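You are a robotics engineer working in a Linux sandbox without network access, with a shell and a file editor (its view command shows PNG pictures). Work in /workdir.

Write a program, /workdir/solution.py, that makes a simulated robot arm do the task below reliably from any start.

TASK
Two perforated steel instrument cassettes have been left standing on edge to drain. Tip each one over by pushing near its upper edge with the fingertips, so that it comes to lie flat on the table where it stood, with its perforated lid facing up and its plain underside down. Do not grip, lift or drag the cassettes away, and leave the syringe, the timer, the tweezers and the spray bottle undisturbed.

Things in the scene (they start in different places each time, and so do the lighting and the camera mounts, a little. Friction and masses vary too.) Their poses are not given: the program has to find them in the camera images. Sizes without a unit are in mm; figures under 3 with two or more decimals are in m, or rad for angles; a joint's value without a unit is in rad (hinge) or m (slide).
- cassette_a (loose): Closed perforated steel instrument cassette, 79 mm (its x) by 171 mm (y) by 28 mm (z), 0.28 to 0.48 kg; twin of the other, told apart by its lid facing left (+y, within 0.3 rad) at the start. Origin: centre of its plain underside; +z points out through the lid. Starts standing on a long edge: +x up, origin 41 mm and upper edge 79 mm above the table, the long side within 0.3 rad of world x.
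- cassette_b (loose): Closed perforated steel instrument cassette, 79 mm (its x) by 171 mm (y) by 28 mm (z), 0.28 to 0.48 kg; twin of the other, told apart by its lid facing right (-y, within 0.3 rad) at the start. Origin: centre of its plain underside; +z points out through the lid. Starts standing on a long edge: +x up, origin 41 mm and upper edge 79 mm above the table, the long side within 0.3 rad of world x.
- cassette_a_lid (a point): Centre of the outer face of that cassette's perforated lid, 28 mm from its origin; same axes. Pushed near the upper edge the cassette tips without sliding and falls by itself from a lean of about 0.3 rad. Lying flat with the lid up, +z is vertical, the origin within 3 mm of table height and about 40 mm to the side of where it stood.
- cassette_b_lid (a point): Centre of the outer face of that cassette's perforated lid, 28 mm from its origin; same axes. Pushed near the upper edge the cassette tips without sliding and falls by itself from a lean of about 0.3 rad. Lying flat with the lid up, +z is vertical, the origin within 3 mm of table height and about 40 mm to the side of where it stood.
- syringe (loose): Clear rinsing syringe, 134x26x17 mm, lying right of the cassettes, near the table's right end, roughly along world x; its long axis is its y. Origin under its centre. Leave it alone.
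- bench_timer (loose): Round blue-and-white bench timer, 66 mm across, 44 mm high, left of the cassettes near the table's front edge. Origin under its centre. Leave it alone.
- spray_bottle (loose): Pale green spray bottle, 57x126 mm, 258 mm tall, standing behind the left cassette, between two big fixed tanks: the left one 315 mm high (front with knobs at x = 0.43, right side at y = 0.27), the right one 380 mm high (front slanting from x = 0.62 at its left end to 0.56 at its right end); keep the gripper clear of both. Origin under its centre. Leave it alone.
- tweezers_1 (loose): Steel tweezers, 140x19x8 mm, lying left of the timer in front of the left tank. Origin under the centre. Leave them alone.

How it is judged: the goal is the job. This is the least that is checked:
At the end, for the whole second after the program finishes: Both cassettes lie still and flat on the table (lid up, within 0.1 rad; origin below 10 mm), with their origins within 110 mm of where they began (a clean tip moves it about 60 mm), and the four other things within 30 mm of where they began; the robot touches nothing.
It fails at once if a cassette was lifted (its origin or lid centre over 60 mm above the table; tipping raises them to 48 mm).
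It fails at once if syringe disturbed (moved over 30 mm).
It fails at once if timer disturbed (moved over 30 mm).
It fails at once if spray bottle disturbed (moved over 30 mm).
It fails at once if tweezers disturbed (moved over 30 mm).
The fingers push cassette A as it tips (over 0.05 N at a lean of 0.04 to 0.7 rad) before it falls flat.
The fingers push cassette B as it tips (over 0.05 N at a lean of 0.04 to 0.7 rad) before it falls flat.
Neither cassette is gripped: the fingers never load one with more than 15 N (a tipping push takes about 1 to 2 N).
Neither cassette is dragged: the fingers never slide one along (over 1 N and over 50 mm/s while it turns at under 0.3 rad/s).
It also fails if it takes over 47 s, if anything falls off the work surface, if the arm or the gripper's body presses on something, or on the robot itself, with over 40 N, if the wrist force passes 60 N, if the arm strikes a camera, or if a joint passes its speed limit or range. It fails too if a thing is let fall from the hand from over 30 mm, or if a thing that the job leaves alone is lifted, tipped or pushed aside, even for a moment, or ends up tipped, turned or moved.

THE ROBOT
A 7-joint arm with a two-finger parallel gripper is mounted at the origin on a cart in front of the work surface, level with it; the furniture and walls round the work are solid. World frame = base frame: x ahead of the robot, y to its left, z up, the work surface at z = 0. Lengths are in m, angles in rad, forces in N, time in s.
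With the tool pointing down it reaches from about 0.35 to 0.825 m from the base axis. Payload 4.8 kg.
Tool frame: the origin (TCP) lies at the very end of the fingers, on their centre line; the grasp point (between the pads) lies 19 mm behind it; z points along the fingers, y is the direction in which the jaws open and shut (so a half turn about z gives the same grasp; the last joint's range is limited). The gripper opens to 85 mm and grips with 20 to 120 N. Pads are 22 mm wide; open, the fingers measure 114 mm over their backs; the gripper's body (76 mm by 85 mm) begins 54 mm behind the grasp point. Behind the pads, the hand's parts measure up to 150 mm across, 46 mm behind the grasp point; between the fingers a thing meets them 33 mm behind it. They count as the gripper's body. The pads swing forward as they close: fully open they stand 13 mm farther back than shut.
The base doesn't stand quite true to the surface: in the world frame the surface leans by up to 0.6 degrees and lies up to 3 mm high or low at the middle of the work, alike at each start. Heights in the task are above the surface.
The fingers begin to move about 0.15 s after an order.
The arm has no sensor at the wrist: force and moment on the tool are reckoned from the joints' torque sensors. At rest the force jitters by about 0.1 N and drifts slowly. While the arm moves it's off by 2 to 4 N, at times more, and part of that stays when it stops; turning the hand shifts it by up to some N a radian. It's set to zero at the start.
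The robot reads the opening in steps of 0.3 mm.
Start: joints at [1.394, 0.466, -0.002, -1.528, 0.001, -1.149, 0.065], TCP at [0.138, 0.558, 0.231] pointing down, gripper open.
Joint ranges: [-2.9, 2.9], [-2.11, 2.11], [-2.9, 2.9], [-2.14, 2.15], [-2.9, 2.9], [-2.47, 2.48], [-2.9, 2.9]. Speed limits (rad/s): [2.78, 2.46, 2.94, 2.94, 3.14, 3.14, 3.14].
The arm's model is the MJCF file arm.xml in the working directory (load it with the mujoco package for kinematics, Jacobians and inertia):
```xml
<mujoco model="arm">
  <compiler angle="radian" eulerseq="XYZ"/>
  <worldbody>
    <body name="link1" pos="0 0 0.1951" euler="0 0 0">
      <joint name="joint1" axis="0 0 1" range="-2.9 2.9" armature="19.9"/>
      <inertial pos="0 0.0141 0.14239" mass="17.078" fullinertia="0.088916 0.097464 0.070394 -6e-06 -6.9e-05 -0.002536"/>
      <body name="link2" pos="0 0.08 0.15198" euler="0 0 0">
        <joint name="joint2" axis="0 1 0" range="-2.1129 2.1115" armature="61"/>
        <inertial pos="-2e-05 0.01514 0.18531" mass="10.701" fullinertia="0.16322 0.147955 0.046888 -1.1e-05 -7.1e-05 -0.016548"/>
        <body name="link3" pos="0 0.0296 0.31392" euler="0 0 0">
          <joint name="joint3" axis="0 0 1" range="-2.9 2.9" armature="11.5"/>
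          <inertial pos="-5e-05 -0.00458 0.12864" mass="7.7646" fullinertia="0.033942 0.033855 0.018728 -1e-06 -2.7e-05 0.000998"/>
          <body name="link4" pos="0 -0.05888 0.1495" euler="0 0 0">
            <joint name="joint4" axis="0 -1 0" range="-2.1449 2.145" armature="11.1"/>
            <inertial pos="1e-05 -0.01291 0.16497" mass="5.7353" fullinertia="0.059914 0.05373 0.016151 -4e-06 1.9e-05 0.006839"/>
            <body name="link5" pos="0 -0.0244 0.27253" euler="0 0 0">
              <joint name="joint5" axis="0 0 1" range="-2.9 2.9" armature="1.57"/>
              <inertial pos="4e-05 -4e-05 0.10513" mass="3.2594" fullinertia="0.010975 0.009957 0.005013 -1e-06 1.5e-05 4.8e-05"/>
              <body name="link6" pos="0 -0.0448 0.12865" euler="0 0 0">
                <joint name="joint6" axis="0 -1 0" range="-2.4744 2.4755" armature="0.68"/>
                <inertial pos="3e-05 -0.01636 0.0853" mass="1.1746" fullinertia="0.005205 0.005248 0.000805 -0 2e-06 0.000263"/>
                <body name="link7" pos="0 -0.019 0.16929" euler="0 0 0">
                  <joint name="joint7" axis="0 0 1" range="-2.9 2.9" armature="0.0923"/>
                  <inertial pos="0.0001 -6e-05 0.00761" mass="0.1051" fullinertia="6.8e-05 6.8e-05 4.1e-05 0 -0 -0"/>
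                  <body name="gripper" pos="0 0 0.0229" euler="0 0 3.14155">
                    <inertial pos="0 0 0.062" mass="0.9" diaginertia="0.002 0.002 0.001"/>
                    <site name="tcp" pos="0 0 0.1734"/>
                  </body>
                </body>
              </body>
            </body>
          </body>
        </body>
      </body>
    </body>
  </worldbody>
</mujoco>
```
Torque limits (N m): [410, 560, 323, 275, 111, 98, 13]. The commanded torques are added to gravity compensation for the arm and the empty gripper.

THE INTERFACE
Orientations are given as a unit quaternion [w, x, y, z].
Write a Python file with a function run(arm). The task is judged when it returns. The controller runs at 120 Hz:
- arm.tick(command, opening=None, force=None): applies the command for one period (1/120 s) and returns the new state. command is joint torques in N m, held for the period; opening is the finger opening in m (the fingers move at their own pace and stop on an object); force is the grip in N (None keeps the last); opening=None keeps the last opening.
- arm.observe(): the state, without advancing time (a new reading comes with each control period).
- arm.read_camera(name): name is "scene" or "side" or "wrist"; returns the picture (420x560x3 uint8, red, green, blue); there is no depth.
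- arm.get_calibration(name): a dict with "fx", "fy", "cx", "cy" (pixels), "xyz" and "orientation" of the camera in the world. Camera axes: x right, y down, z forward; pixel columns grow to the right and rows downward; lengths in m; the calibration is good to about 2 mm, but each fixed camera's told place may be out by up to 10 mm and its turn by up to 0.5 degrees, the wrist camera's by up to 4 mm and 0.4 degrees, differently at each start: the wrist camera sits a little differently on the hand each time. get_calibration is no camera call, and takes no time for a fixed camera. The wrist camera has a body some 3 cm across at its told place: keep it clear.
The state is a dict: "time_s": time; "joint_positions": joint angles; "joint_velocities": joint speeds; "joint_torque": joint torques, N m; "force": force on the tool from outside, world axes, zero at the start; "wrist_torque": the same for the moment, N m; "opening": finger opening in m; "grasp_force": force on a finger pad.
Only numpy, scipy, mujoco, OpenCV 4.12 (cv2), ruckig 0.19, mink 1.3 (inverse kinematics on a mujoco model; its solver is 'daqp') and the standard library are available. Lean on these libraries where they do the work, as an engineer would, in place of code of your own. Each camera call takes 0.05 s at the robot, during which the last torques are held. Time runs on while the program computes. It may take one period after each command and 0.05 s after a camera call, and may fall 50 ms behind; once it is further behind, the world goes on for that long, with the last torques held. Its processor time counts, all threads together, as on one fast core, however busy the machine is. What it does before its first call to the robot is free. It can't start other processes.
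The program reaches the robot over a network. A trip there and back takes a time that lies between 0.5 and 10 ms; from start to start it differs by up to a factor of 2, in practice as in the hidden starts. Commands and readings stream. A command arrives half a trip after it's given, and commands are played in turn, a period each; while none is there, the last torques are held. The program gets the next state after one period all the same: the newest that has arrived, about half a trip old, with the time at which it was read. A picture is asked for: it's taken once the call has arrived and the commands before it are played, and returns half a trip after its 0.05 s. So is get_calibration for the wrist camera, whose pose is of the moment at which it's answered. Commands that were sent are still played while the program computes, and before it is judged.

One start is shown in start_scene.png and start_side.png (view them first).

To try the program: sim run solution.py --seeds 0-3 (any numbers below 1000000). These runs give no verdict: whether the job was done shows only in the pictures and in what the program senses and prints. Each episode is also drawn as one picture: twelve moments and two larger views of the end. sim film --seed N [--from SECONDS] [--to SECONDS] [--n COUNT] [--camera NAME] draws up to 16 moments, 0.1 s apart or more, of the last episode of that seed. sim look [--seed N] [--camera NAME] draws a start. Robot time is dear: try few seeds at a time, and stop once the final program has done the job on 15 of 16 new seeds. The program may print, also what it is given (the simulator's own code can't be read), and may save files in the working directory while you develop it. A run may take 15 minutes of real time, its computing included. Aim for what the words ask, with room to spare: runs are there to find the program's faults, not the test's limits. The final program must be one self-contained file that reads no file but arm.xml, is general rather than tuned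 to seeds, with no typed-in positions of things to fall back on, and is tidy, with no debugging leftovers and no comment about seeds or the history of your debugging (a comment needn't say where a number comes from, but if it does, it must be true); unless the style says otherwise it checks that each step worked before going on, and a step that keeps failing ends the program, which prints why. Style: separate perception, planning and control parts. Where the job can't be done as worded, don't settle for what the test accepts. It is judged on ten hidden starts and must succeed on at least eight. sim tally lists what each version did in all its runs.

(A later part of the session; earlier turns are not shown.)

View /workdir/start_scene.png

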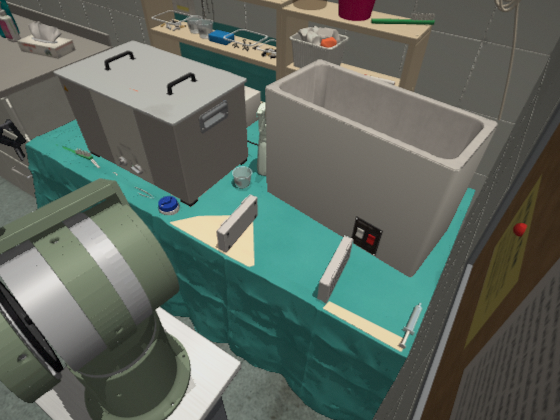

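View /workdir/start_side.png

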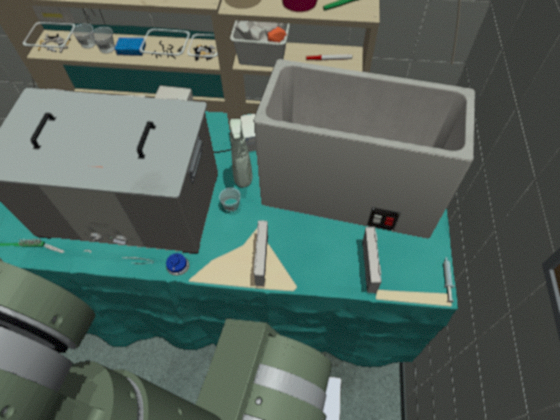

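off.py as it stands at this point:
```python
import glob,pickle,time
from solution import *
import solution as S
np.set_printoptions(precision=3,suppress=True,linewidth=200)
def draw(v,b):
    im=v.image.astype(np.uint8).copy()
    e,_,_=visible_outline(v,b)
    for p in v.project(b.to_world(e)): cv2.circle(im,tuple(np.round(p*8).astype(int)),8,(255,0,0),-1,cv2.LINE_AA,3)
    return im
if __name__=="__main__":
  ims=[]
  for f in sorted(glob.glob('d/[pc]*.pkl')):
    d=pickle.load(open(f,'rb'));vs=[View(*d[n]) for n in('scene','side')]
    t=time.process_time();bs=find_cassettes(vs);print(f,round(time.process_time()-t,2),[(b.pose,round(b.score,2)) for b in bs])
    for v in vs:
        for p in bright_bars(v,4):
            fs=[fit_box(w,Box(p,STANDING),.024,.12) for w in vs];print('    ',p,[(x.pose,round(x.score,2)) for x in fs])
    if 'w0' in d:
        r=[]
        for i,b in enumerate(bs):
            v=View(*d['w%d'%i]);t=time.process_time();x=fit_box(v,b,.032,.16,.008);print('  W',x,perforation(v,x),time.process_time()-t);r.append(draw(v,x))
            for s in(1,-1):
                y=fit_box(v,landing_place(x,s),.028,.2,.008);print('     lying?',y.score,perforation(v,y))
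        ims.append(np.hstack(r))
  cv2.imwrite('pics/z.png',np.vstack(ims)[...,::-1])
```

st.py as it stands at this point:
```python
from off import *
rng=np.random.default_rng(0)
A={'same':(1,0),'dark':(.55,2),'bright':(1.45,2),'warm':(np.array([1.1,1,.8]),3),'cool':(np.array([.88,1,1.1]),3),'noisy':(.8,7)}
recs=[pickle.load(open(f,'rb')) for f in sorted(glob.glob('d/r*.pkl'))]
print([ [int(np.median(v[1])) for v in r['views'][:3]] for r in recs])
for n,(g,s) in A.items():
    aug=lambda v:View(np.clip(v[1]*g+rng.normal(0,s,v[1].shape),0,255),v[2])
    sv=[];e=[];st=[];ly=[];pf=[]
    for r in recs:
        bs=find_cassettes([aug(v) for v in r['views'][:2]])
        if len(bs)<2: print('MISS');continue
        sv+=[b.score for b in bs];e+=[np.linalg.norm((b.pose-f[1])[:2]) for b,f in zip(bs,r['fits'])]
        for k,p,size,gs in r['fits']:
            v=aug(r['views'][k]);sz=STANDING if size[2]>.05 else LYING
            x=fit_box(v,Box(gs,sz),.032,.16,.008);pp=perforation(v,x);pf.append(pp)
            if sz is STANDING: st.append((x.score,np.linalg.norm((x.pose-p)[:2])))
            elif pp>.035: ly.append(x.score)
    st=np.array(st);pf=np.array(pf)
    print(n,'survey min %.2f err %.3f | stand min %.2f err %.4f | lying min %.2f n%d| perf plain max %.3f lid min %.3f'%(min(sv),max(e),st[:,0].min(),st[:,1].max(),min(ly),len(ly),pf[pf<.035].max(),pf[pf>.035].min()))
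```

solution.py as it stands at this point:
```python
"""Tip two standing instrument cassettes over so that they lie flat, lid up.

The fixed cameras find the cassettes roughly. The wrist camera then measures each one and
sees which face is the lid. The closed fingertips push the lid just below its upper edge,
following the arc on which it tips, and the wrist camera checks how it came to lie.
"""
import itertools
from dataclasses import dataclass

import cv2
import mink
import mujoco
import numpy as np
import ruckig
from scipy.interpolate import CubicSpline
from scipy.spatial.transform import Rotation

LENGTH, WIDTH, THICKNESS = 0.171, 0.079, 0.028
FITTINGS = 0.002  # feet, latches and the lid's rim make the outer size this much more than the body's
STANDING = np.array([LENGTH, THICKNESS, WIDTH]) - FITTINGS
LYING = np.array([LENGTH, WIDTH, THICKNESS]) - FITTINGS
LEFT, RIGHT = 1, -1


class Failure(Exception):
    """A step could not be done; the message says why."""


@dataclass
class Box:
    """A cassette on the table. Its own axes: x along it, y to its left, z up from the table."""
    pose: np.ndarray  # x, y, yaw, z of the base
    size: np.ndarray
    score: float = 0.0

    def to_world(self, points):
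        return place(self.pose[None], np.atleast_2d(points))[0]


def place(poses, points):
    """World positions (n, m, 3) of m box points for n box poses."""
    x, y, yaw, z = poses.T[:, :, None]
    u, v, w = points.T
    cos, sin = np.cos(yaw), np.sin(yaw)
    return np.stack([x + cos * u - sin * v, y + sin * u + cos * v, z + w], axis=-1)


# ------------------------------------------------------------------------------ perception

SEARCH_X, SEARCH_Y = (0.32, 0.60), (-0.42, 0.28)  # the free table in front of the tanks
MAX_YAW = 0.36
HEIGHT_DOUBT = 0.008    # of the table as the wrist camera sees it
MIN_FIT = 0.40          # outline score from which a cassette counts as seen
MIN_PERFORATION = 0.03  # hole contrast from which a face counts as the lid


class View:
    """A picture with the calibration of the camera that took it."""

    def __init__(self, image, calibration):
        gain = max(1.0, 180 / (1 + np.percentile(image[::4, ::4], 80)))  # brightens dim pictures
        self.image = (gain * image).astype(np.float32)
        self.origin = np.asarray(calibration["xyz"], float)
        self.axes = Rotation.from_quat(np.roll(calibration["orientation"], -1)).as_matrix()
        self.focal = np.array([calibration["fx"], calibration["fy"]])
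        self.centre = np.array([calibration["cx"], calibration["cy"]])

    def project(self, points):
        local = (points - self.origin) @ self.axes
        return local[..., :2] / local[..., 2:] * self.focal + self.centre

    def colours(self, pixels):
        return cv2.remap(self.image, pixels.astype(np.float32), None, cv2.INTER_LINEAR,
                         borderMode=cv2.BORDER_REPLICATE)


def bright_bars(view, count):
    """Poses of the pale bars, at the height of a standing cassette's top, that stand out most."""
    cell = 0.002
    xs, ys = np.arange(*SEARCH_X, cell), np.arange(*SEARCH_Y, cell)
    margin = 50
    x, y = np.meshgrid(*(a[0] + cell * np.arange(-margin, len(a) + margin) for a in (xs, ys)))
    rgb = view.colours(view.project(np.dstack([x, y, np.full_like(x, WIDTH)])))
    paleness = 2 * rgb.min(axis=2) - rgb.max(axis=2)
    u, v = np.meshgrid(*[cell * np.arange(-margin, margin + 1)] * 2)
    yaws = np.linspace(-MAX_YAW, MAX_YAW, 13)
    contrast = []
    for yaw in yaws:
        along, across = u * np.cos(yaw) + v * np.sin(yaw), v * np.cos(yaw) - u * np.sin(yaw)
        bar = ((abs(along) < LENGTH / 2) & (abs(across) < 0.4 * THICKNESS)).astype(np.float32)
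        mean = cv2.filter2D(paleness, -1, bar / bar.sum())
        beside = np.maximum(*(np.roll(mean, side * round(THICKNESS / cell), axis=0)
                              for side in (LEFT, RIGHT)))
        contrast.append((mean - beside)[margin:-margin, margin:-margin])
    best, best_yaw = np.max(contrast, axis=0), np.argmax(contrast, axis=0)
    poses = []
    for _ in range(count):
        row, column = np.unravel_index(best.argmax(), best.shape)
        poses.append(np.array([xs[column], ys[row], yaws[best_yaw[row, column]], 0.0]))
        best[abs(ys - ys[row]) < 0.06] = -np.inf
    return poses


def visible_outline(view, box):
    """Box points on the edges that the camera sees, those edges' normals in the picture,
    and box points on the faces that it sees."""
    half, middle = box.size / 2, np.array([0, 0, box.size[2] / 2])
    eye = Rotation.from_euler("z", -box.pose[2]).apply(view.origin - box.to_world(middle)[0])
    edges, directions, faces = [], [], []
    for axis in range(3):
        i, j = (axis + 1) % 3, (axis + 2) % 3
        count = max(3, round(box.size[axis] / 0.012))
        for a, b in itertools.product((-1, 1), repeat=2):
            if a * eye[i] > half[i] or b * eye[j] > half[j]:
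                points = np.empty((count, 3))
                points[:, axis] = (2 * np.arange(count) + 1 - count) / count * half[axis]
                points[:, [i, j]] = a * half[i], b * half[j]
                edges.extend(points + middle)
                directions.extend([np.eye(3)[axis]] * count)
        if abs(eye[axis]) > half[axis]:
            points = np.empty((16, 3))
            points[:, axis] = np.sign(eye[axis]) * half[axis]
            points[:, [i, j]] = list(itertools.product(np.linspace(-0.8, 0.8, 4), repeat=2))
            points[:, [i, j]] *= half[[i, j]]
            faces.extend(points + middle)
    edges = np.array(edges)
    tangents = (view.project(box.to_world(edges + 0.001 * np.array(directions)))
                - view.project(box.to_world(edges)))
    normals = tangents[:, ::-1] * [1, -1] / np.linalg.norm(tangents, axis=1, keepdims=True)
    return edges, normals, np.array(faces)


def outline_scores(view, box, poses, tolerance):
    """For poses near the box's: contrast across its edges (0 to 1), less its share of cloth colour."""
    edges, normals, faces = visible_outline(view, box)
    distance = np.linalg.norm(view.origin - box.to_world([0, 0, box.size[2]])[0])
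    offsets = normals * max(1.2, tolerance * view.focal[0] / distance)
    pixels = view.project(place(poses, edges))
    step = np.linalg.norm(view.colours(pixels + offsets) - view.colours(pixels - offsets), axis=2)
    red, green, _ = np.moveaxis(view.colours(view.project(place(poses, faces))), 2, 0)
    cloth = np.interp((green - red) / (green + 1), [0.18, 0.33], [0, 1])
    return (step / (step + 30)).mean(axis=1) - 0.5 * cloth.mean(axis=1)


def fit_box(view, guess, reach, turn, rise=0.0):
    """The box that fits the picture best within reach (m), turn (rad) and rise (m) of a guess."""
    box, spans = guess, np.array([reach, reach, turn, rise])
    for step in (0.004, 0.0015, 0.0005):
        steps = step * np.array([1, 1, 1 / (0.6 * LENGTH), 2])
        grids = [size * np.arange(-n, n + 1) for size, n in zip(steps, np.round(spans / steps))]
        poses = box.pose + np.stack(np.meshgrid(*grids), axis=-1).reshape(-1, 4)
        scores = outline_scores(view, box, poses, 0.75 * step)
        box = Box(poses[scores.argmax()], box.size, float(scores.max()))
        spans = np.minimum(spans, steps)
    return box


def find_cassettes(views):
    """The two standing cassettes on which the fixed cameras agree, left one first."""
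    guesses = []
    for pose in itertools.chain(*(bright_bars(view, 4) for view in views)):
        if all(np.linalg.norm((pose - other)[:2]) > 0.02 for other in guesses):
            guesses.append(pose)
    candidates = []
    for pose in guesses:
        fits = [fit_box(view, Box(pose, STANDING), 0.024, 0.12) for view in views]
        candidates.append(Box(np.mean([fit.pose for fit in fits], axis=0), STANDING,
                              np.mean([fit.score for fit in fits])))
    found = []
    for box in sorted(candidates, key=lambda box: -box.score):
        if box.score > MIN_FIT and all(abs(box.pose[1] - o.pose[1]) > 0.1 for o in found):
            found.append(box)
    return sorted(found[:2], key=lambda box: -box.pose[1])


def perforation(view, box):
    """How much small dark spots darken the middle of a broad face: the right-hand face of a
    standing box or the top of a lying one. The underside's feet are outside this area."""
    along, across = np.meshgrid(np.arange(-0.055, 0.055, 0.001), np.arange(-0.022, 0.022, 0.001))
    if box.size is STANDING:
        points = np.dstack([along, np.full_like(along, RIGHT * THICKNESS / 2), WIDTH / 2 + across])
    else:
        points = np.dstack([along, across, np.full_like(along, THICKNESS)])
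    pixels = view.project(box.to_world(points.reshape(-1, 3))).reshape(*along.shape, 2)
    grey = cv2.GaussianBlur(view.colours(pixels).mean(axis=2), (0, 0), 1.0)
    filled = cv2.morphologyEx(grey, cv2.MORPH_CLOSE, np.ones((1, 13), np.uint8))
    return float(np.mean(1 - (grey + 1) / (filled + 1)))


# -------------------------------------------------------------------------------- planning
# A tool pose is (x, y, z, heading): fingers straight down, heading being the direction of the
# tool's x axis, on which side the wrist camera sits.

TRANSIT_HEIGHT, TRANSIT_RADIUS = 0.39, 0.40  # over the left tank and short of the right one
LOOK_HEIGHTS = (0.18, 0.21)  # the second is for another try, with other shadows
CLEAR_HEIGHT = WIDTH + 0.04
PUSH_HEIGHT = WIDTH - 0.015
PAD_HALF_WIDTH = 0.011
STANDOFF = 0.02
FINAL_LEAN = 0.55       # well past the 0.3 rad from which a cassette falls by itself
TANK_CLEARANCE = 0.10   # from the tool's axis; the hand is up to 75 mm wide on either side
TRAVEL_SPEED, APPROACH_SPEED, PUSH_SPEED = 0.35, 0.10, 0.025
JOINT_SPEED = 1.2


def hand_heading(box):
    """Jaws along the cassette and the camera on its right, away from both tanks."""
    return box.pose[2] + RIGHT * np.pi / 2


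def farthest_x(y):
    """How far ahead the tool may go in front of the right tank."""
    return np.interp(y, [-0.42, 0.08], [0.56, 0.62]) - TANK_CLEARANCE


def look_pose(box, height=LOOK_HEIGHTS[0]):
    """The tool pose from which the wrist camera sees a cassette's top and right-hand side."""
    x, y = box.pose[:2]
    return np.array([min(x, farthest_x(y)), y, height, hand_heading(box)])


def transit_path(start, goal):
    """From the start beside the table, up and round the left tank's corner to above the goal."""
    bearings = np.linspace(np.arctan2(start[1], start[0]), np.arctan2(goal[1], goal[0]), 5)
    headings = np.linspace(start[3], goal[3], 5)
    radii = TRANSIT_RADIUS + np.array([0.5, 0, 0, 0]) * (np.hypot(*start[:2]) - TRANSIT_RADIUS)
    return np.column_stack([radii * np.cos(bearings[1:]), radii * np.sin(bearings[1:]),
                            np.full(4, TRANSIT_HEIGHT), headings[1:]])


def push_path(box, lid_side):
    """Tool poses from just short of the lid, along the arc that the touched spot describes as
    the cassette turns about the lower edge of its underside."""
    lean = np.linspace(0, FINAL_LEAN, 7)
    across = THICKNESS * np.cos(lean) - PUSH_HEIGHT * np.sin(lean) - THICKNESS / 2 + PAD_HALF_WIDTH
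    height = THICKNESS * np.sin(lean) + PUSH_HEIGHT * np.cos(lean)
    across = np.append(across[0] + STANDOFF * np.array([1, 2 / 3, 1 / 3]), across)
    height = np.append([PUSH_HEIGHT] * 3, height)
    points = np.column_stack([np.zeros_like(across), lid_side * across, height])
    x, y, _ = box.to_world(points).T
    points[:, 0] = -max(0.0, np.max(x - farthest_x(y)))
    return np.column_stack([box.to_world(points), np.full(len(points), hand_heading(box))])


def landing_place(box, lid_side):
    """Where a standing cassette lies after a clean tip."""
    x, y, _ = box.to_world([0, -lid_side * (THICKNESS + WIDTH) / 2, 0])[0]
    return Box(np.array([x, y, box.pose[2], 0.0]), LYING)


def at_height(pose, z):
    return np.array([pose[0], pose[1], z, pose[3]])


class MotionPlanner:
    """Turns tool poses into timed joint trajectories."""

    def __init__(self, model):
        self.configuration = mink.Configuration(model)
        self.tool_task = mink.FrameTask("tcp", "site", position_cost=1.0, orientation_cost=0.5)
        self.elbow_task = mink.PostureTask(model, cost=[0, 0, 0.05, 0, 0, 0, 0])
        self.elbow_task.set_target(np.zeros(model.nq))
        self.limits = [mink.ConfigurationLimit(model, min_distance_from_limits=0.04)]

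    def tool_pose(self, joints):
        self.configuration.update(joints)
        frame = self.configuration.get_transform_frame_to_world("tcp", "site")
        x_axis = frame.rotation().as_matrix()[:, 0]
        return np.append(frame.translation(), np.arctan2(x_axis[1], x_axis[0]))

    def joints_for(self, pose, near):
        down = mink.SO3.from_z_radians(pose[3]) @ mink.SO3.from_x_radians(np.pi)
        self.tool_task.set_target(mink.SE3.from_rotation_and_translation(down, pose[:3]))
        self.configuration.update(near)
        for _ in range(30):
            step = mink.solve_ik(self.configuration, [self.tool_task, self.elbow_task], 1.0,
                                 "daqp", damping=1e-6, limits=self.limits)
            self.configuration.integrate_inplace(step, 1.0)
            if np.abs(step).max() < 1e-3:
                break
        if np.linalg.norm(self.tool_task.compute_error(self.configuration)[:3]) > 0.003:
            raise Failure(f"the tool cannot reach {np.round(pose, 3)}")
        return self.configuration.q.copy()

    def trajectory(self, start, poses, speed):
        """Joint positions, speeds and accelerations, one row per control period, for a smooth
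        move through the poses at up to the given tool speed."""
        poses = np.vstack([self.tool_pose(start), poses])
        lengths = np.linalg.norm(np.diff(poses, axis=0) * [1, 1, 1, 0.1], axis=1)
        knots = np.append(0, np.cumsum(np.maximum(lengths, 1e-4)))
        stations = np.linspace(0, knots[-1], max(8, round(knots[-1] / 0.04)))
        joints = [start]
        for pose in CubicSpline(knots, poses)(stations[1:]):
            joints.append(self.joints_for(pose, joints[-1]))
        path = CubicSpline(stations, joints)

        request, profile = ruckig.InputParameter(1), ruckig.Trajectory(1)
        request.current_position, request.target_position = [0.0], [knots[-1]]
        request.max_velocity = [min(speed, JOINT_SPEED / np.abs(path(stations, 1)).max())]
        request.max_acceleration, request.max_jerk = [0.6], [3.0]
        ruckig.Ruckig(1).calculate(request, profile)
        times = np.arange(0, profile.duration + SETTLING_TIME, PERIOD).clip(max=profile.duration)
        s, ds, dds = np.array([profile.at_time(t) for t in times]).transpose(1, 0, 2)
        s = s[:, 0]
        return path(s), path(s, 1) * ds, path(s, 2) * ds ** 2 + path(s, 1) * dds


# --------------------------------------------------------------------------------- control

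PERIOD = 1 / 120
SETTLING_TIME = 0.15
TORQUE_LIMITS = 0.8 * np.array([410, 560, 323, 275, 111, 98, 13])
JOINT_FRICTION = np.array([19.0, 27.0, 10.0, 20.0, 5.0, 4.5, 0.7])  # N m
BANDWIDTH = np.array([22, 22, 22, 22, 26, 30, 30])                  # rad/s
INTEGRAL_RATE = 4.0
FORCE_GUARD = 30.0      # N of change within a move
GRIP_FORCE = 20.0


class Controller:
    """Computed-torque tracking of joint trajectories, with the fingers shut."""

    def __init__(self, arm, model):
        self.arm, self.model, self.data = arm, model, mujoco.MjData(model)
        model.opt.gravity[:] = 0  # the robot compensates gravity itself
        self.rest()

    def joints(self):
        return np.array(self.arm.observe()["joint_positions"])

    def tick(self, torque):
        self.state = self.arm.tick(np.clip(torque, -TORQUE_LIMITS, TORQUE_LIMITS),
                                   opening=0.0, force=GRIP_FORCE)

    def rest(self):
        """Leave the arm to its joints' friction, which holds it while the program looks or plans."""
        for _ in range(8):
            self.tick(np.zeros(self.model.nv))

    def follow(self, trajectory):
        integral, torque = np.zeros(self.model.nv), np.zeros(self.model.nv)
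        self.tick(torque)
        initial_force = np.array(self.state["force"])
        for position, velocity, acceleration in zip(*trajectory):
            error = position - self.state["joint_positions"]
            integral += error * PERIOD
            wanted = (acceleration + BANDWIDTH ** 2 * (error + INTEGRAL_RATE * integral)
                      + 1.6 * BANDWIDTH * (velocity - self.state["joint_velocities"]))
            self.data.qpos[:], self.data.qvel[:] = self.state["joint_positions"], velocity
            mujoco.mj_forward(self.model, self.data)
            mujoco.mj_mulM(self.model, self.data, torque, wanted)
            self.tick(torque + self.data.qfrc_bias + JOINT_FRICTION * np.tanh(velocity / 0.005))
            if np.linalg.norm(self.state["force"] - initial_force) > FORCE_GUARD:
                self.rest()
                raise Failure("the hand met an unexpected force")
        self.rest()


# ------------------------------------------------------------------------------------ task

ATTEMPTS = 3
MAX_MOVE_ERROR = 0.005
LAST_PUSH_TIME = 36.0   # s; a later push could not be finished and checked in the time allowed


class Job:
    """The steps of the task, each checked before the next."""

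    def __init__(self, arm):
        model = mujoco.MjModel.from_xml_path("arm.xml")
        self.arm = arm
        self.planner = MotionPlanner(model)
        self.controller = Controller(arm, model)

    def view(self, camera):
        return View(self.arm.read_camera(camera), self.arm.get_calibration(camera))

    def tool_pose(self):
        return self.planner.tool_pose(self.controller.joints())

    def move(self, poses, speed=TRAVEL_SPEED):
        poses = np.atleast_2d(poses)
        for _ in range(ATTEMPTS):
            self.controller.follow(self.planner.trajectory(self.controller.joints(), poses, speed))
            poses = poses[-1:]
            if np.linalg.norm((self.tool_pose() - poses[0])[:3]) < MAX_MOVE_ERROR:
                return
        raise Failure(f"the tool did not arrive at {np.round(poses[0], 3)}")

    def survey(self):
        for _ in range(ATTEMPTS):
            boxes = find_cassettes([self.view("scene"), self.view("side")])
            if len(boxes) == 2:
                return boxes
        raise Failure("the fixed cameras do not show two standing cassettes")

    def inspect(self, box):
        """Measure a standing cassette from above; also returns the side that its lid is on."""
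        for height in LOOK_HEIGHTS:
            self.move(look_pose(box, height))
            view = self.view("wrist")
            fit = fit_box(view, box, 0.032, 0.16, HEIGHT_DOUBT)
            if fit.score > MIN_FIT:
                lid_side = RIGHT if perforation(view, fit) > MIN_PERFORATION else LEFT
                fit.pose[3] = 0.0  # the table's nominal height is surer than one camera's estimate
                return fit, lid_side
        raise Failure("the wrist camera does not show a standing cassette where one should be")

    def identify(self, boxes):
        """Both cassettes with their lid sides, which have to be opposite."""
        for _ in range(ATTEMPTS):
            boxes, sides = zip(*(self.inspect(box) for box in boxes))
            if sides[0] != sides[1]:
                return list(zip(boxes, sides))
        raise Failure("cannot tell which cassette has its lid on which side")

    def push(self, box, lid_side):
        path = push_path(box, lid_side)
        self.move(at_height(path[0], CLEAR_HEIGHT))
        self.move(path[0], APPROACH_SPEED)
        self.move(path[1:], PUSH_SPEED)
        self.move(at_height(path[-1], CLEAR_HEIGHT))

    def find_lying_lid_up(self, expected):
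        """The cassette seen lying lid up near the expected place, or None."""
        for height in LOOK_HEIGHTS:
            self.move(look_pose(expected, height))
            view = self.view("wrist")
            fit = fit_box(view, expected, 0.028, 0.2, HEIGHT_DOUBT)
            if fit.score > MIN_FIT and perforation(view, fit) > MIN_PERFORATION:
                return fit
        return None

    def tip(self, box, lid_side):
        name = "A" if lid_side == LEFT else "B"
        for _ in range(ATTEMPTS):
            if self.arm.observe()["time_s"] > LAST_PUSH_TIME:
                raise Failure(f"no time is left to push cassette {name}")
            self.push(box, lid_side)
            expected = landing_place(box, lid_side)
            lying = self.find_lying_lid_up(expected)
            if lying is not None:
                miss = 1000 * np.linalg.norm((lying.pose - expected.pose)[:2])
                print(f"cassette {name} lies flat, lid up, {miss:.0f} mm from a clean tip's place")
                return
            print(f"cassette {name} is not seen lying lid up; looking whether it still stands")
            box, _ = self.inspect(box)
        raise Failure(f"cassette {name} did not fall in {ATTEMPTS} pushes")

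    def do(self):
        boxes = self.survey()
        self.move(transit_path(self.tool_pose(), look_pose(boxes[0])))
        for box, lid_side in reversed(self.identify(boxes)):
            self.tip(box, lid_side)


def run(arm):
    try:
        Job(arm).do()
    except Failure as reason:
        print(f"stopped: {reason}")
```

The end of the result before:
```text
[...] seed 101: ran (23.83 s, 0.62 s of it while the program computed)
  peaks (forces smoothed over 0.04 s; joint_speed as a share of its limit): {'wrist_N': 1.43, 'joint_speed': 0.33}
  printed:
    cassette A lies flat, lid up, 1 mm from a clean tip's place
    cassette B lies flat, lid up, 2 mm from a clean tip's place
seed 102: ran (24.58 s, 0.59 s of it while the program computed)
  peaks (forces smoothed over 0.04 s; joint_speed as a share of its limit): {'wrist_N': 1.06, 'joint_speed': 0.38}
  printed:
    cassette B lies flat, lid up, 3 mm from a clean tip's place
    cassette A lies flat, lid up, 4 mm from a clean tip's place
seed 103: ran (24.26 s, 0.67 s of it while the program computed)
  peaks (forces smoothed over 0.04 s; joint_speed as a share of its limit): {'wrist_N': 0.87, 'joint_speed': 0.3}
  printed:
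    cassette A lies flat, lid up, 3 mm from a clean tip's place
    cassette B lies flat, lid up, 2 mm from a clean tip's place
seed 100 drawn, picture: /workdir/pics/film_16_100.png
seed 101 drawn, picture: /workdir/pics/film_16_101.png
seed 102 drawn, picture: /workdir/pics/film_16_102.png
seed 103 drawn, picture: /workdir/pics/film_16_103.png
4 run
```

```bash
cd /workdir; cat > c.py <<'E'
from off import *
for f in sorted(glob.glob('d/r*.pkl')):
    r=pickle.load(open(f,'rb'))
    vs=[View(np.clip(v[1]*np.array([.88,1,1.1]),0,255),v[2]) for v in r['views'][:2]]
    bs=find_cassettes(vs);print(f,[(b.pose,round(b.score,2)) for b in bs],r['fits'][0][1])
    if np.linalg.norm((bs[0].pose-r['fits'][0][1])[:2])>.02: print([bright_bars(v,4) for v in vs])
E
python c.py; cp solution.py v1.py; python - <<'E'
s=open('solution.py').read()
def rep(a,b):
    global s
    assert a in s,a
    s=s.replace(a,b)
rep(s[s.index("def bright_bars"):s.index("def visible_outline")],"")
rep("def fit_box(view, guess, reach, turn, rise=0.0):","def fit_box(view, guess, reach, turn, rise=0.0, resolutions=(0.004, 0.0015, 0.0005)):")
rep("for step in (0.004, 0.0015, 0.0005):","for step in resolutions:")
rep(s[s.index("def find_cassettes"):s.index("    found = []")],'''def find_cassettes(views):
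    """The two standing cassettes on which the fixed cameras agree, left one first."""
    tiles = [Box(np.array([x, y, 0.0, 0.0]), STANDING) for x, y in itertools.product(
        *(np.arange(low + TILE / 2, high, TILE) for low, high in (SEARCH_X, SEARCH_Y)))]
    candidates = []
    for view in views:
        rough = [fit_box(view, tile, TILE / 2, MAX_YAW, resolutions=[0.008]) for tile in tiles]
        for guess in sorted(rough, key=lambda box: -box.score)[:8]:
            fits = [fit_box(other, guess, 0.024, 0.08) for other in views]
            candidates.append(Box(np.mean([fit.pose for fit in fits], axis=0), STANDING,
                                  np.mean([fit.score for fit in fits])))
''')
rep("SEARCH_X, SEARCH_Y = (0.32, 0.60), (-0.42, 0.28)  # the free table in front of the tanks\nMAX_YAW = 0.36\n","SEARCH_X, SEARCH_Y = (0.34, 0.58), (-0.44, 0.28)  # the free table in front of the tanks\nTILE = 0.08             # across a tile of that area a camera sees much the same edges of a box\nMAX_YAW = 0.32\n")
rep("FITTINGS = 0.002  # feet, latches and the lid's rim make the outer size this much more than the body's","FITTINGS = 0.002  # feet, latches and rim: the outer size less that of the body")
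rep('''"""For poses near the box's: contrast across its edges (0 to 1), less its share of cloth colour."""''','''"""For poses near the box's: contrast across the edges (0 to 1), less cloth seen inside them."""''')
open('solution.py','w').write(s)
E
sed -i "s/^A={/A={'white':(np.array([1.15,1.35,1.6]),3),/" st.py; time python st.py; python - <<'E'
from off import *
for f in sorted(glob.glob('d/r*.pkl')):
    r=pickle.load(open(f,'rb'));t=time.process_time();bs=find_cassettes([View(v[1],v[2]) for v in r['views'][:2]]);print(time.process_time()-t,[b.pose for b in bs])
E
```

```text
d/r101869.pkl [(array([ 0.465,  0.085, -0.069,  0.   ]), np.float64(0.78)), (array([ 0.463, -0.256, -0.188,  0.   ]), np.float64(0.78))] [ 0.466  0.081 -0.082 -0.002]
d/r105818.pkl [(array([ 0.508,  0.02 , -0.032,  0.   ]), np.float64(0.51)), (array([ 0.461, -0.252, -0.071,  0.   ]), np.float64(0.78))] [ 0.46   0.02  -0.034  0.001]
[[array([ 0.452, -0.256,  0.   ,  0.   ]), array([0.534, 0.018, 0.   , 0.   ]), array([ 0.376,  0.246, -0.3  ,  0.   ]), array([ 0.322, -0.42 , -0.36 ,  0.   ])], [array([ 0.46, -0.25, -0.06,  0.  ]), array([0.526, 0.016, 0.   , 0.   ]), array([0.504, 0.094, 0.18 , 0.   ]), array([ 0.446,  0.272, -0.12 ,  0.   ])]]
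d/r110682.pkl [(array([ 0.464,  0.056, -0.295,  0.   ]), np.float64(0.7)), (array([ 0.464, -0.226,  0.193,  0.   ]), np.float64(0.71))] [ 0.471  0.055 -0.285  0.   ]
d/r116650.pkl [(array([ 0.467,  0.066, -0.268,  0.   ]), np.float64(0.72)), (array([ 0.467, -0.239, -0.07 ,  0.   ]), np.float64(0.74))] [ 0.465  0.061 -0.267 -0.009]
d/r92775.pkl [(array([0.464, 0.097, 0.073, 0.   ]), np.float64(0.77)), (array([ 0.459, -0.254,  0.076,  0.   ]), np.float64(0.74))] [0.469 0.101 0.067 0.   ]
d/r99827.pkl [(array([ 0.462,  0.079, -0.242,  0.   ]), np.float64(0.75)), (array([ 0.457, -0.283, -0.029,  0.   ]), np.float64(0.76))] [ 0.474  0.08  -0.254 -0.011]
[[88, 72, 102], [87, 72, 139], [102, 86, 125], [98, 96, 102], [98, 84, 112], [91, 71, 119]]
white survey min 0.68 err 0.013 | stand min 0.57 err 0.0022 | lying min 0.46 n12| perf plain max 0.005 lid min 0.043
same survey min 0.72 err 0.010 | stand min 0.59 err 0.0014 | lying min 0.56 n12| perf plain max 0.004 lid min 0.075
dark survey min 0.72 err 0.010 | stand min 0.58 err 0.0014 | lying min 0.57 n12| perf plain max 0.008 lid min 0.075
bright survey min 0.71 err 0.009 | stand min 0.58 err 0.0032 | lying min 0.46 n12| perf plain max 0.005 lid min 0.036
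warm survey min 0.73 err 0.010 | stand min 0.58 err 0.0016 | lying min 0.56 n12| perf plain max 0.007 lid min 0.070
cool survey min 0.69 err 0.013 | stand min 0.58 err 0.0041 | lying min 0.54 n12| perf plain max 0.007 lid min 0.076
noisy survey min 0.74 err 0.011 | stand min 0.61 err 0.0014 | lying min 0.59 n12| perf plain max 0.018 lid min 0.075
0.7268677610000001 [array([ 0.465,  0.086, -0.068,  0.   ]), array([ 0.461, -0.255, -0.19 ,  0.   ])]
0.711628666 [array([ 0.459,  0.021, -0.022,  0.   ]), array([ 0.461, -0.252, -0.071,  0.   ])]
0.714147825 [array([ 0.464,  0.056, -0.295,  0.   ]), array([ 0.463, -0.226,  0.192,  0.   ])]
0.7118045359999998 [array([ 0.468,  0.066, -0.261,  0.   ]), array([ 0.467, -0.239, -0.071,  0.   ])]
0.7399808549999998 [array([0.465, 0.096, 0.068, 0.   ]), array([ 0.458, -0.254,  0.08 ,  0.   ])]
0.7278031800000004 [array([ 0.465,  0.08 , -0.251,  0.   ]), array([ 0.457, -0.284, -0.027,  0.   ])]

real	0m46.829s
user	0m47.616s
sys	0m2.284s
```

```bash
cd /workdir; sim run solution.py --seeds 200-203 | grep -v drawn; sim run solution.py --seeds 204-207 | grep -v drawn
```

```text
seed 200: ran (25.17 s, 1.04 s of it while the program computed)
  peaks (forces smoothed over 0.04 s; joint_speed as a share of its limit): {'wrist_N': 0.93, 'joint_speed': 0.38}
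  printed:
    cassette B lies flat, lid up, 3 mm from a clean tip's place
    cassette A lies flat, lid up, 3 mm from a clean tip's place
seed 201: ran (24.97 s, 1.07 s of it while the program computed)
  peaks (forces smoothed over 0.04 s; joint_speed as a share of its limit): {'wrist_N': 1.02, 'joint_speed': 0.38}
  printed:
    cassette B lies flat, lid up, 1 mm from a clean tip's place
    cassette A lies flat, lid up, 1 mm from a clean tip's place
seed 202: ran (24.88 s, 1.12 s of it while the program computed)
  peaks (forces smoothed over 0.04 s; joint_speed as a share of its limit): {'wrist_N': 1.12, 'joint_speed': 0.38}
  printed:
    cassette B lies flat, lid up, 1 mm from a clean tip's place
    cassette A lies flat, lid up, 1 mm from a clean tip's place
seed 203: ran (24.63 s, 1.02 s of it while the program computed)
  peaks (forces smoothed over 0.04 s; joint_speed as a share of its limit): {'wrist_N': 0.95, 'joint_speed': 0.38}
  printed:
    cassette B lies flat, lid up, 2 mm from a clean tip's place
    cassette A lies flat, lid up, 1 mm from a clean tip's place
4 run
seed 204: ran (25.45 s, 1.08 s of it while the program computed)
  peaks (forces smoothed over 0.04 s; joint_speed as a share of its limit): {'wrist_N': 0.98, 'joint_speed': 0.38}
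  printed:
    cassette B lies flat, lid up, 1 mm from a clean tip's place
    cassette A lies flat, lid up, 1 mm from a clean tip's place
seed 205: ran (25.07 s, 1.06 s of it while the program computed)
  peaks (forces smoothed over 0.04 s; joint_speed as a share of its limit): {'wrist_N': 1.76, 'joint_speed': 0.38}
  printed:
    cassette B lies flat, lid up, 1 mm from a clean tip's place
    cassette A lies flat, lid up, 0 mm from a clean tip's place
seed 206: ran (25.16 s, 1.1 s of it while the program computed)
  peaks (forces smoothed over 0.04 s; joint_speed as a share of its limit): {'wrist_N': 1.14, 'joint_speed': 0.38}
  printed:
    cassette B lies flat, lid up, 1 mm from a clean tip's place
    cassette A lies flat, lid up, 3 mm from a clean tip's place
seed 207: ran (24.87 s, 1.04 s of it while the program computed)
  peaks (forces smoothed over 0.04 s; joint_speed as a share of its limit): {'wrist_N': 1.07, 'joint_speed': 0.38}
  printed:
    cassette B lies flat, lid up, 2 mm from a clean tip's place
    cassette A lies flat, lid up, 3 mm from a clean tip's place
4 run
```

```bash
cd /workdir; sim run solution.py --seeds 208-211 | grep -v drawn; sim run solution.py --seeds 212-215 | grep -v drawn; python - <<'E'
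import cv2,glob,numpy as np
T=[]
for s in range(200,216):
    im=cv2.imread(glob.glob(f'pics/film_*_{s}.png')[0])
    c=lambda x,y:cv2.resize(im[y+65:y+205,x+25:x+245],None,fx=1.9,fy=1.9,interpolation=cv2.INTER_CUBIC)
    t=np.hstack([c(0,0),c(900,450)]);cv2.putText(t,str(s),(5,20),0,.7,(0,255,255),2);T.append(t)
for k in (0,1): cv2.imwrite(f'pics/e{k}.png',np.vstack([np.hstack(T[8*k+i:8*k+i+2]) for i in range(0,8,2)]))
E
sim tally solution.py
```

View /workdir/pics/e0.png

View /workdir/pics/e1.png

```bash
cd /workdir; sed -n 1,175p solution.py
```

```text
seed 208: ran (24.91 s, 1.03 s of it while the program computed)
  peaks (forces smoothed over 0.04 s; joint_speed as a share of its limit): {'wrist_N': 1.28, 'joint_speed': 0.38}
  printed:
    cassette B lies flat, lid up, 2 mm from a clean tip's place
    cassette A lies flat, lid up, 3 mm from a clean tip's place
seed 209: ran (24.46 s, 1.07 s of it while the program computed)
  peaks (forces smoothed over 0.04 s; joint_speed as a share of its limit): {'wrist_N': 1.34, 'joint_speed': 0.33}
  printed:
    cassette A lies flat, lid up, 1 mm from a clean tip's place
    cassette B lies flat, lid up, 1 mm from a clean tip's place
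seed 210: ran (24.57 s, 1.07 s of it while the program computed)
  peaks (forces smoothed over 0.04 s; joint_speed as a share of its limit): {'wrist_N': 1.13, 'joint_speed': 0.36}
  printed:
    cassette A lies flat, lid up, 0 mm from a clean tip's place
    cassette B lies flat, lid up, 1 mm from a clean tip's place
seed 211: ran (24.48 s, 1.03 s of it while the program computed)
  peaks (forces smoothed over 0.04 s; joint_speed as a share of its limit): {'wrist_N': 0.9, 'joint_speed': 0.38}
  printed:
    cassette B lies flat, lid up, 2 mm from a clean tip's place
    cassette A lies flat, lid up, 3 mm from a clean tip's place
4 run
seed 212: ran (24.71 s, 1.02 s of it while the program computed)
  peaks (forces smoothed over 0.04 s; joint_speed as a share of its limit): {'wrist_N': 1.14, 'joint_speed': 0.31}
  printed:
    cassette A lies flat, lid up, 2 mm from a clean tip's place
    cassette B lies flat, lid up, 3 mm from a clean tip's place
seed 213: ran (24.52 s, 1.06 s of it while the program computed)
  peaks (forces smoothed over 0.04 s; joint_speed as a share of its limit): {'wrist_N': 1.02, 'joint_speed': 0.38}
  printed:
    cassette A lies flat, lid up, 1 mm from a clean tip's place
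    cassette B lies flat, lid up, 1 mm from a clean tip's place
seed 214: ran (24.53 s, 1.02 s of it while the program computed)
  peaks (forces smoothed over 0.04 s; joint_speed as a share of its limit): {'wrist_N': 0.88, 'joint_speed': 0.36}
  printed:
    cassette B lies flat, lid up, 2 mm from a clean tip's place
    cassette A lies flat, lid up, 1 mm from a clean tip's place
seed 215: ran (24.89 s, 1.08 s of it while the program computed)
  peaks (forces smoothed over 0.04 s; joint_speed as a share of its limit): {'wrist_N': 0.86, 'joint_speed': 0.33}
  printed:
    cassette B lies flat, lid up, 2 mm from a clean tip's place
    cassette A lies flat, lid up, 2 mm from a clean tip's place
4 run
version 1, probe.py: 4 runs, on seeds 0-3; peak wrist force 0 N, highest fall 0 mm, largest shift of a thing to be left alone 0 mm
version 2, t.py: 2 runs, on seeds 4-5; peak wrist force 1 N, highest fall 0 mm, largest shift of a thing to be left alone 0 mm
version 3, t.py: 2 runs, on seeds 4-5; peak wrist force 2 N, highest fall 13 mm, largest shift of a thing to be left alone 0 mm
version 4, t2.py: 1 runs, on seeds 2; peak wrist force 1 N, highest fall 12 mm, largest shift of a thing to be left alone 0 mm
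version 5, t.py: 3 runs, on seeds 0-1,3; peak wrist force 2 N, highest fall 13 mm, largest shift of a thing to be left alone 0 mm
version 6, solution.py: 4 runs, on seeds 100-103; peak wrist force 1 N, highest fall 13 mm, largest shift of a thing to be left alone 0 mm
version 7, solution.py as it stands: 16 runs, on seeds 200-215; peak wrist force 2 N, highest fall 13 mm, largest shift of a thing to be left alone 0 mm
```

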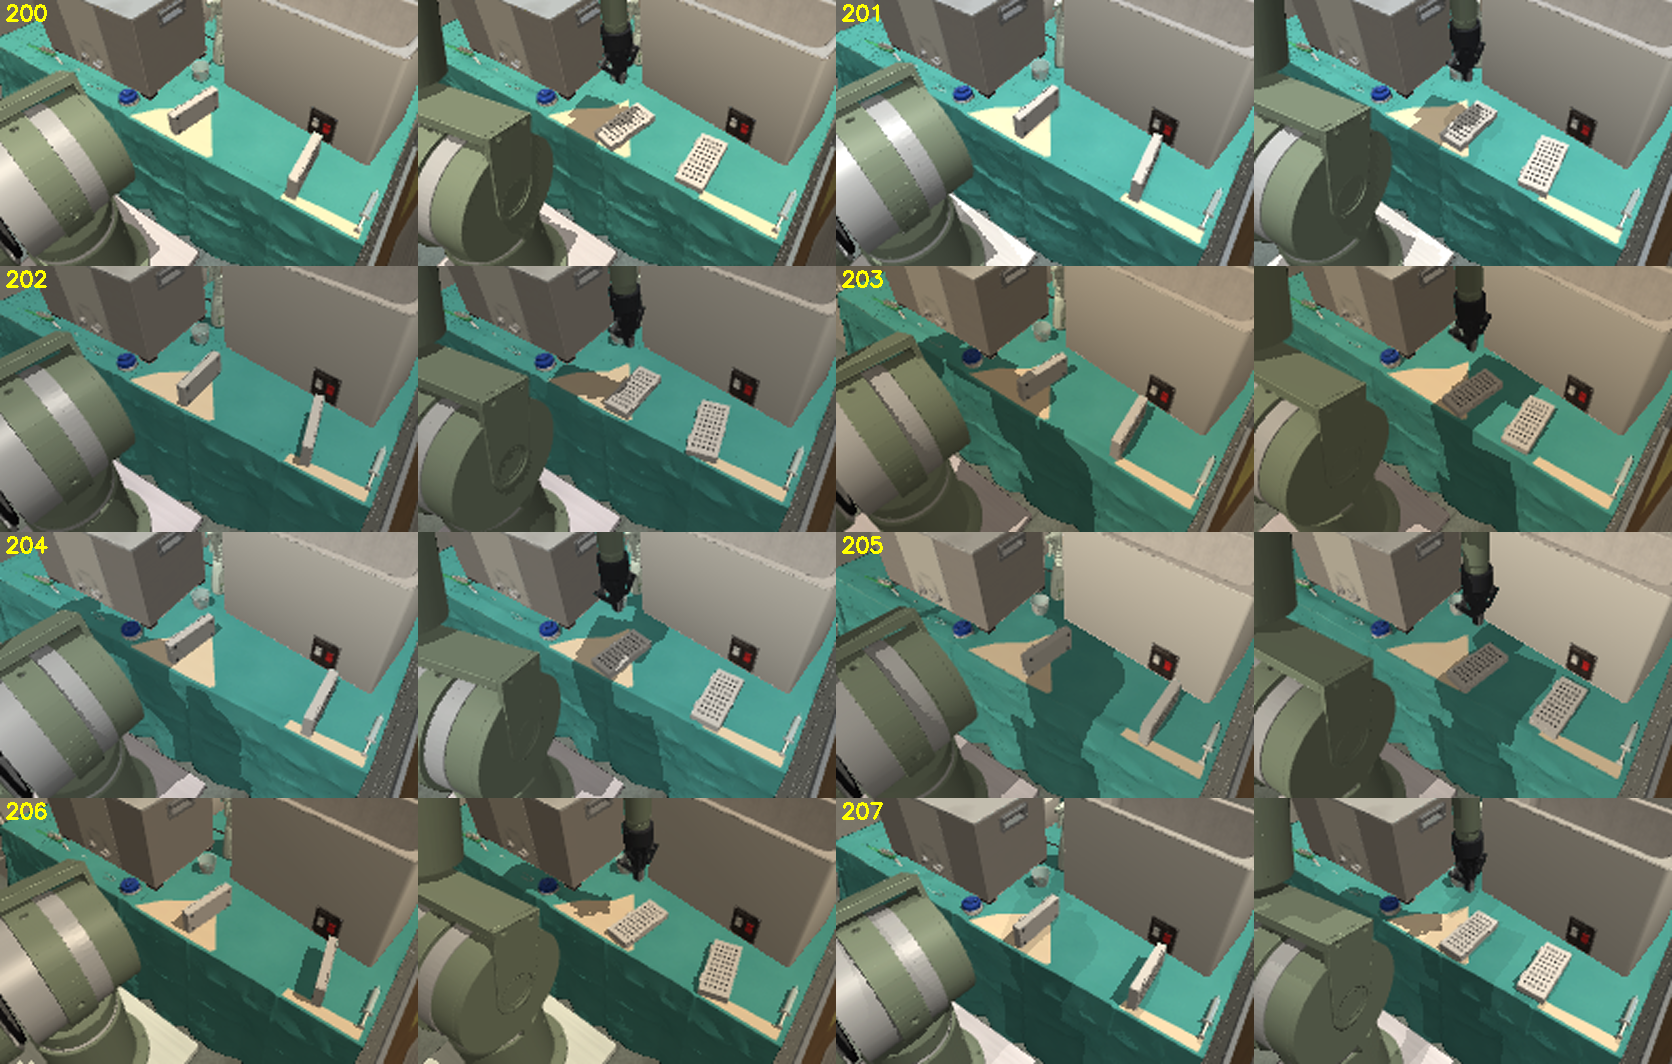

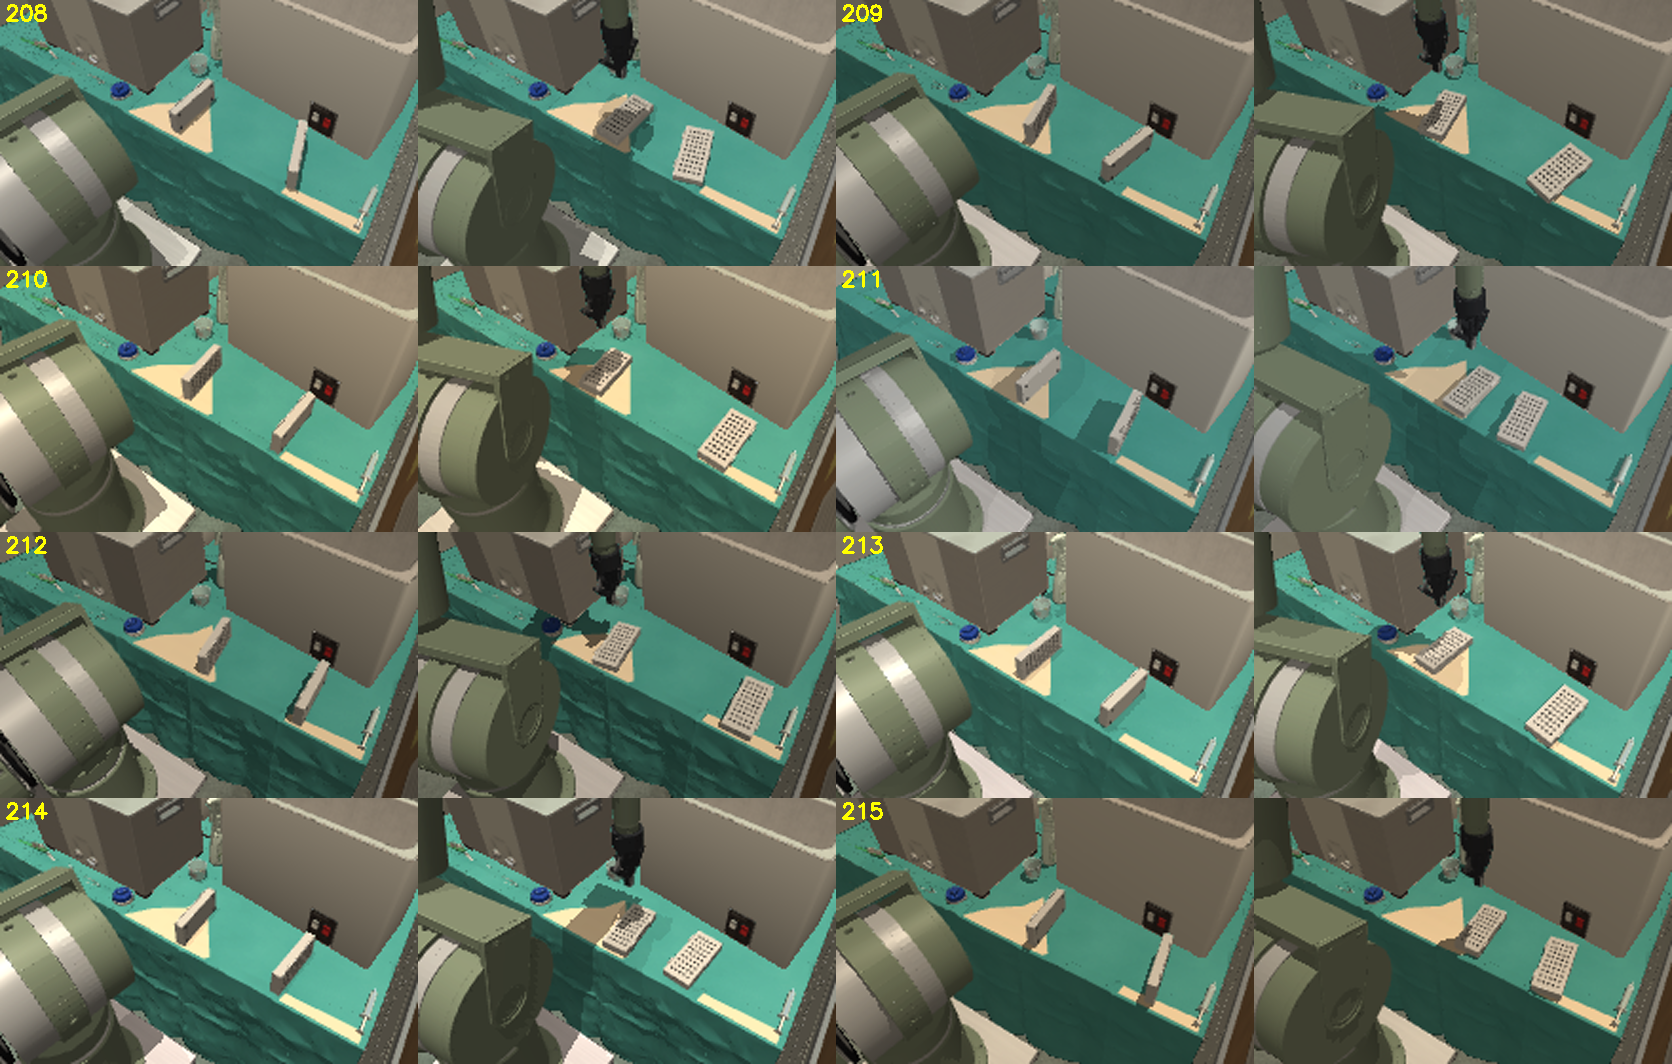

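```text
"""Tip two standing instrument cassettes over so that they lie flat, lid up.

The fixed cameras find the cassettes roughly. The wrist camera then measures each one and
sees which face is the lid. The closed fingertips push the lid just below its upper edge,
following the arc on which it tips, and the wrist camera checks how it came to lie.
"""
import itertools
from dataclasses import dataclass

import cv2
import mink
import mujoco
import numpy as np
import ruckig
from scipy.interpolate import CubicSpline
from scipy.spatial.transform import Rotation

LENGTH, WIDTH, THICKNESS = 0.171, 0.079, 0.028
FITTINGS = 0.002  # feet, latches and rim: the outer size less that of the body
STANDING = np.array([LENGTH, THICKNESS, WIDTH]) - FITTINGS
LYING = np.array([LENGTH, WIDTH, THICKNESS]) - FITTINGS
LEFT, RIGHT = 1, -1


class Failure(Exception):
    """A step could not be done; the message says why."""


@dataclass
class Box:
    """A cassette on the table. Its own axes: x along it, y to its left, z up from the table."""
    pose: np.ndarray  # x, y, yaw, z of the base
    size: np.ndarray
    score: float = 0.0

    def to_world(self, points):
        return place(self.pose[None], np.atleast_2d(points))[0]


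def place(poses, points):
    """World positions (n, m, 3) of m box points for n box poses."""
    x, y, yaw, z = poses.T[:, :, None]
    u, v, w = points.T
    cos, sin = np.cos(yaw), np.sin(yaw)
    return np.stack([x + cos * u - sin * v, y + sin * u + cos * v, z + w], axis=-1)


# ------------------------------------------------------------------------------ perception

SEARCH_X, SEARCH_Y = (0.34, 0.58), (-0.44, 0.28)  # the free table in front of the tanks
TILE = 0.08             # across a tile of that area a camera sees much the same edges of a box
MAX_YAW = 0.32
HEIGHT_DOUBT = 0.008    # of the table as the wrist camera sees it
MIN_FIT = 0.40          # outline score from which a cassette counts as seen
MIN_PERFORATION = 0.03  # hole contrast from which a face counts as the lid


class View:
    """A picture with the calibration of the camera that took it."""

    def __init__(self, image, calibration):
        gain = max(1.0, 180 / (1 + np.percentile(image[::4, ::4], 80)))  # brightens dim pictures
        self.image = (gain * image).astype(np.float32)
        self.origin = np.asarray(calibration["xyz"], float)
        self.axes = Rotation.from_quat(np.roll(calibration["orientation"], -1)).as_matrix()
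        self.focal = np.array([calibration["fx"], calibration["fy"]])
        self.centre = np.array([calibration["cx"], calibration["cy"]])

    def project(self, points):
        local = (points - self.origin) @ self.axes
        return local[..., :2] / local[..., 2:] * self.focal + self.centre

    def colours(self, pixels):
        return cv2.remap(self.image, pixels.astype(np.float32), None, cv2.INTER_LINEAR,
                         borderMode=cv2.BORDER_REPLICATE)


def visible_outline(view, box):
    """Box points on the edges that the camera sees, those edges' normals in the picture,
    and box points on the faces that it sees."""
    half, middle = box.size / 2, np.array([0, 0, box.size[2] / 2])
    eye = Rotation.from_euler("z", -box.pose[2]).apply(view.origin - box.to_world(middle)[0])
    edges, directions, faces = [], [], []
    for axis in range(3):
        i, j = (axis + 1) % 3, (axis + 2) % 3
        count = max(3, round(box.size[axis] / 0.012))
        for a, b in itertools.product((-1, 1), repeat=2):
            if a * eye[i] > half[i] or b * eye[j] > half[j]:
                points = np.empty((count, 3))
                points[:, axis] = (2 * np.arange(count) + 1 - count) / count * half[axis]
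                points[:, [i, j]] = a * half[i], b * half[j]
                edges.extend(points + middle)
                directions.extend([np.eye(3)[axis]] * count)
        if abs(eye[axis]) > half[axis]:
            points = np.empty((16, 3))
            points[:, axis] = np.sign(eye[axis]) * half[axis]
            points[:, [i, j]] = list(itertools.product(np.linspace(-0.8, 0.8, 4), repeat=2))
            points[:, [i, j]] *= half[[i, j]]
            faces.extend(points + middle)
    edges = np.array(edges)
    tangents = (view.project(box.to_world(edges + 0.001 * np.array(directions)))
                - view.project(box.to_world(edges)))
    normals = tangents[:, ::-1] * [1, -1] / np.linalg.norm(tangents, axis=1, keepdims=True)
    return edges, normals, np.array(faces)


def outline_scores(view, box, poses, tolerance):
    """For poses near the box's: contrast across the edges (0 to 1), less cloth seen inside them."""
    edges, normals, faces = visible_outline(view, box)
    distance = np.linalg.norm(view.origin - box.to_world([0, 0, box.size[2]])[0])
    offsets = normals * max(1.2, tolerance * view.focal[0] / distance)
    pixels = view.project(place(poses, edges))
    step = np.linalg.norm(view.colours(pixels + offsets) - view.colours(pixels - offsets), axis=2)
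    red, green, _ = np.moveaxis(view.colours(view.project(place(poses, faces))), 2, 0)
    cloth = np.interp((green - red) / (green + 1), [0.18, 0.33], [0, 1])
    return (step / (step + 30)).mean(axis=1) - 0.5 * cloth.mean(axis=1)


def fit_box(view, guess, reach, turn, rise=0.0, resolutions=(0.004, 0.0015, 0.0005)):
    """The box that fits the picture best within reach (m), turn (rad) and rise (m) of a guess."""
    box, spans = guess, np.array([reach, reach, turn, rise])
    for step in resolutions:
        steps = step * np.array([1, 1, 1 / (0.6 * LENGTH), 2])
        grids = [size * np.arange(-n, n + 1) for size, n in zip(steps, np.round(spans / steps))]
        poses = box.pose + np.stack(np.meshgrid(*grids), axis=-1).reshape(-1, 4)
        scores = outline_scores(view, box, poses, 0.75 * step)
        box = Box(poses[scores.argmax()], box.size, float(scores.max()))
        spans = np.minimum(spans, steps)
    return box


def find_cassettes(views):
    """The two standing cassettes on which the fixed cameras agree, left one first."""
    tiles = [Box(np.array([x, y, 0.0, 0.0]), STANDING) for x, y in itertools.product(
        *(np.arange(low + TILE / 2, high, TILE) for low, high in (SEARCH_X, SEARCH_Y)))]
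    candidates = []
    for view in views:
        rough = [fit_box(view, tile, TILE / 2, MAX_YAW, resolutions=[0.008]) for tile in tiles]
        for guess in sorted(rough, key=lambda box: -box.score)[:8]:
            fits = [fit_box(other, guess, 0.024, 0.08) for other in views]
            candidates.append(Box(np.mean([fit.pose for fit in fits], axis=0), STANDING,
                                  np.mean([fit.score for fit in fits])))
    found = []
    for box in sorted(candidates, key=lambda box: -box.score):
        if box.score > MIN_FIT and all(abs(box.pose[1] - o.pose[1]) > 0.1 for o in found):
            found.append(box)
    return sorted(found[:2], key=lambda box: -box.pose[1])


def perforation(view, box):
    """How much small dark spots darken the middle of a broad face: the right-hand face of a
    standing box or the top of a lying one. The underside's feet are outside this area."""
    along, across = np.meshgrid(np.arange(-0.055, 0.055, 0.001), np.arange(-0.022, 0.022, 0.001))
    if box.size is STANDING:
        points = np.dstack([along, np.full_like(along, RIGHT * THICKNESS / 2), WIDTH / 2 + across])
    else:
        points = np.dstack([along, across, np.full_like(along, THICKNESS)])
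    pixels = view.project(box.to_world(points.reshape(-1, 3))).reshape(*along.shape, 2)
    grey = cv2.GaussianBlur(view.colours(pixels).mean(axis=2), (0, 0), 1.0)
    filled = cv2.morphologyEx(grey, cv2.MORPH_CLOSE, np.ones((1, 13), np.uint8))
    return float(np.mean(1 - (grey + 1) / (filled + 1)))


# -------------------------------------------------------------------------------- planning
# A tool pose is (x, y, z, heading): fingers straight down, heading being the direction of the
# tool's x axis, on which side the wrist camera sits.

TRANSIT_HEIGHT, TRANSIT_RADIUS = 0.39, 0.40  # over the left tank and short of the right one
LOOK_HEIGHTS = (0.18, 0.21)  # the second is for another try, with other shadows
CLEAR_HEIGHT = WIDTH + 0.04
PUSH_HEIGHT = WIDTH - 0.015
PAD_HALF_WIDTH = 0.011
STANDOFF = 0.02
FINAL_LEAN = 0.55       # well past the 0.3 rad from which a cassette falls by itself
TANK_CLEARANCE = 0.10   # from the tool's axis; the hand is up to 75 mm wide on either side
```

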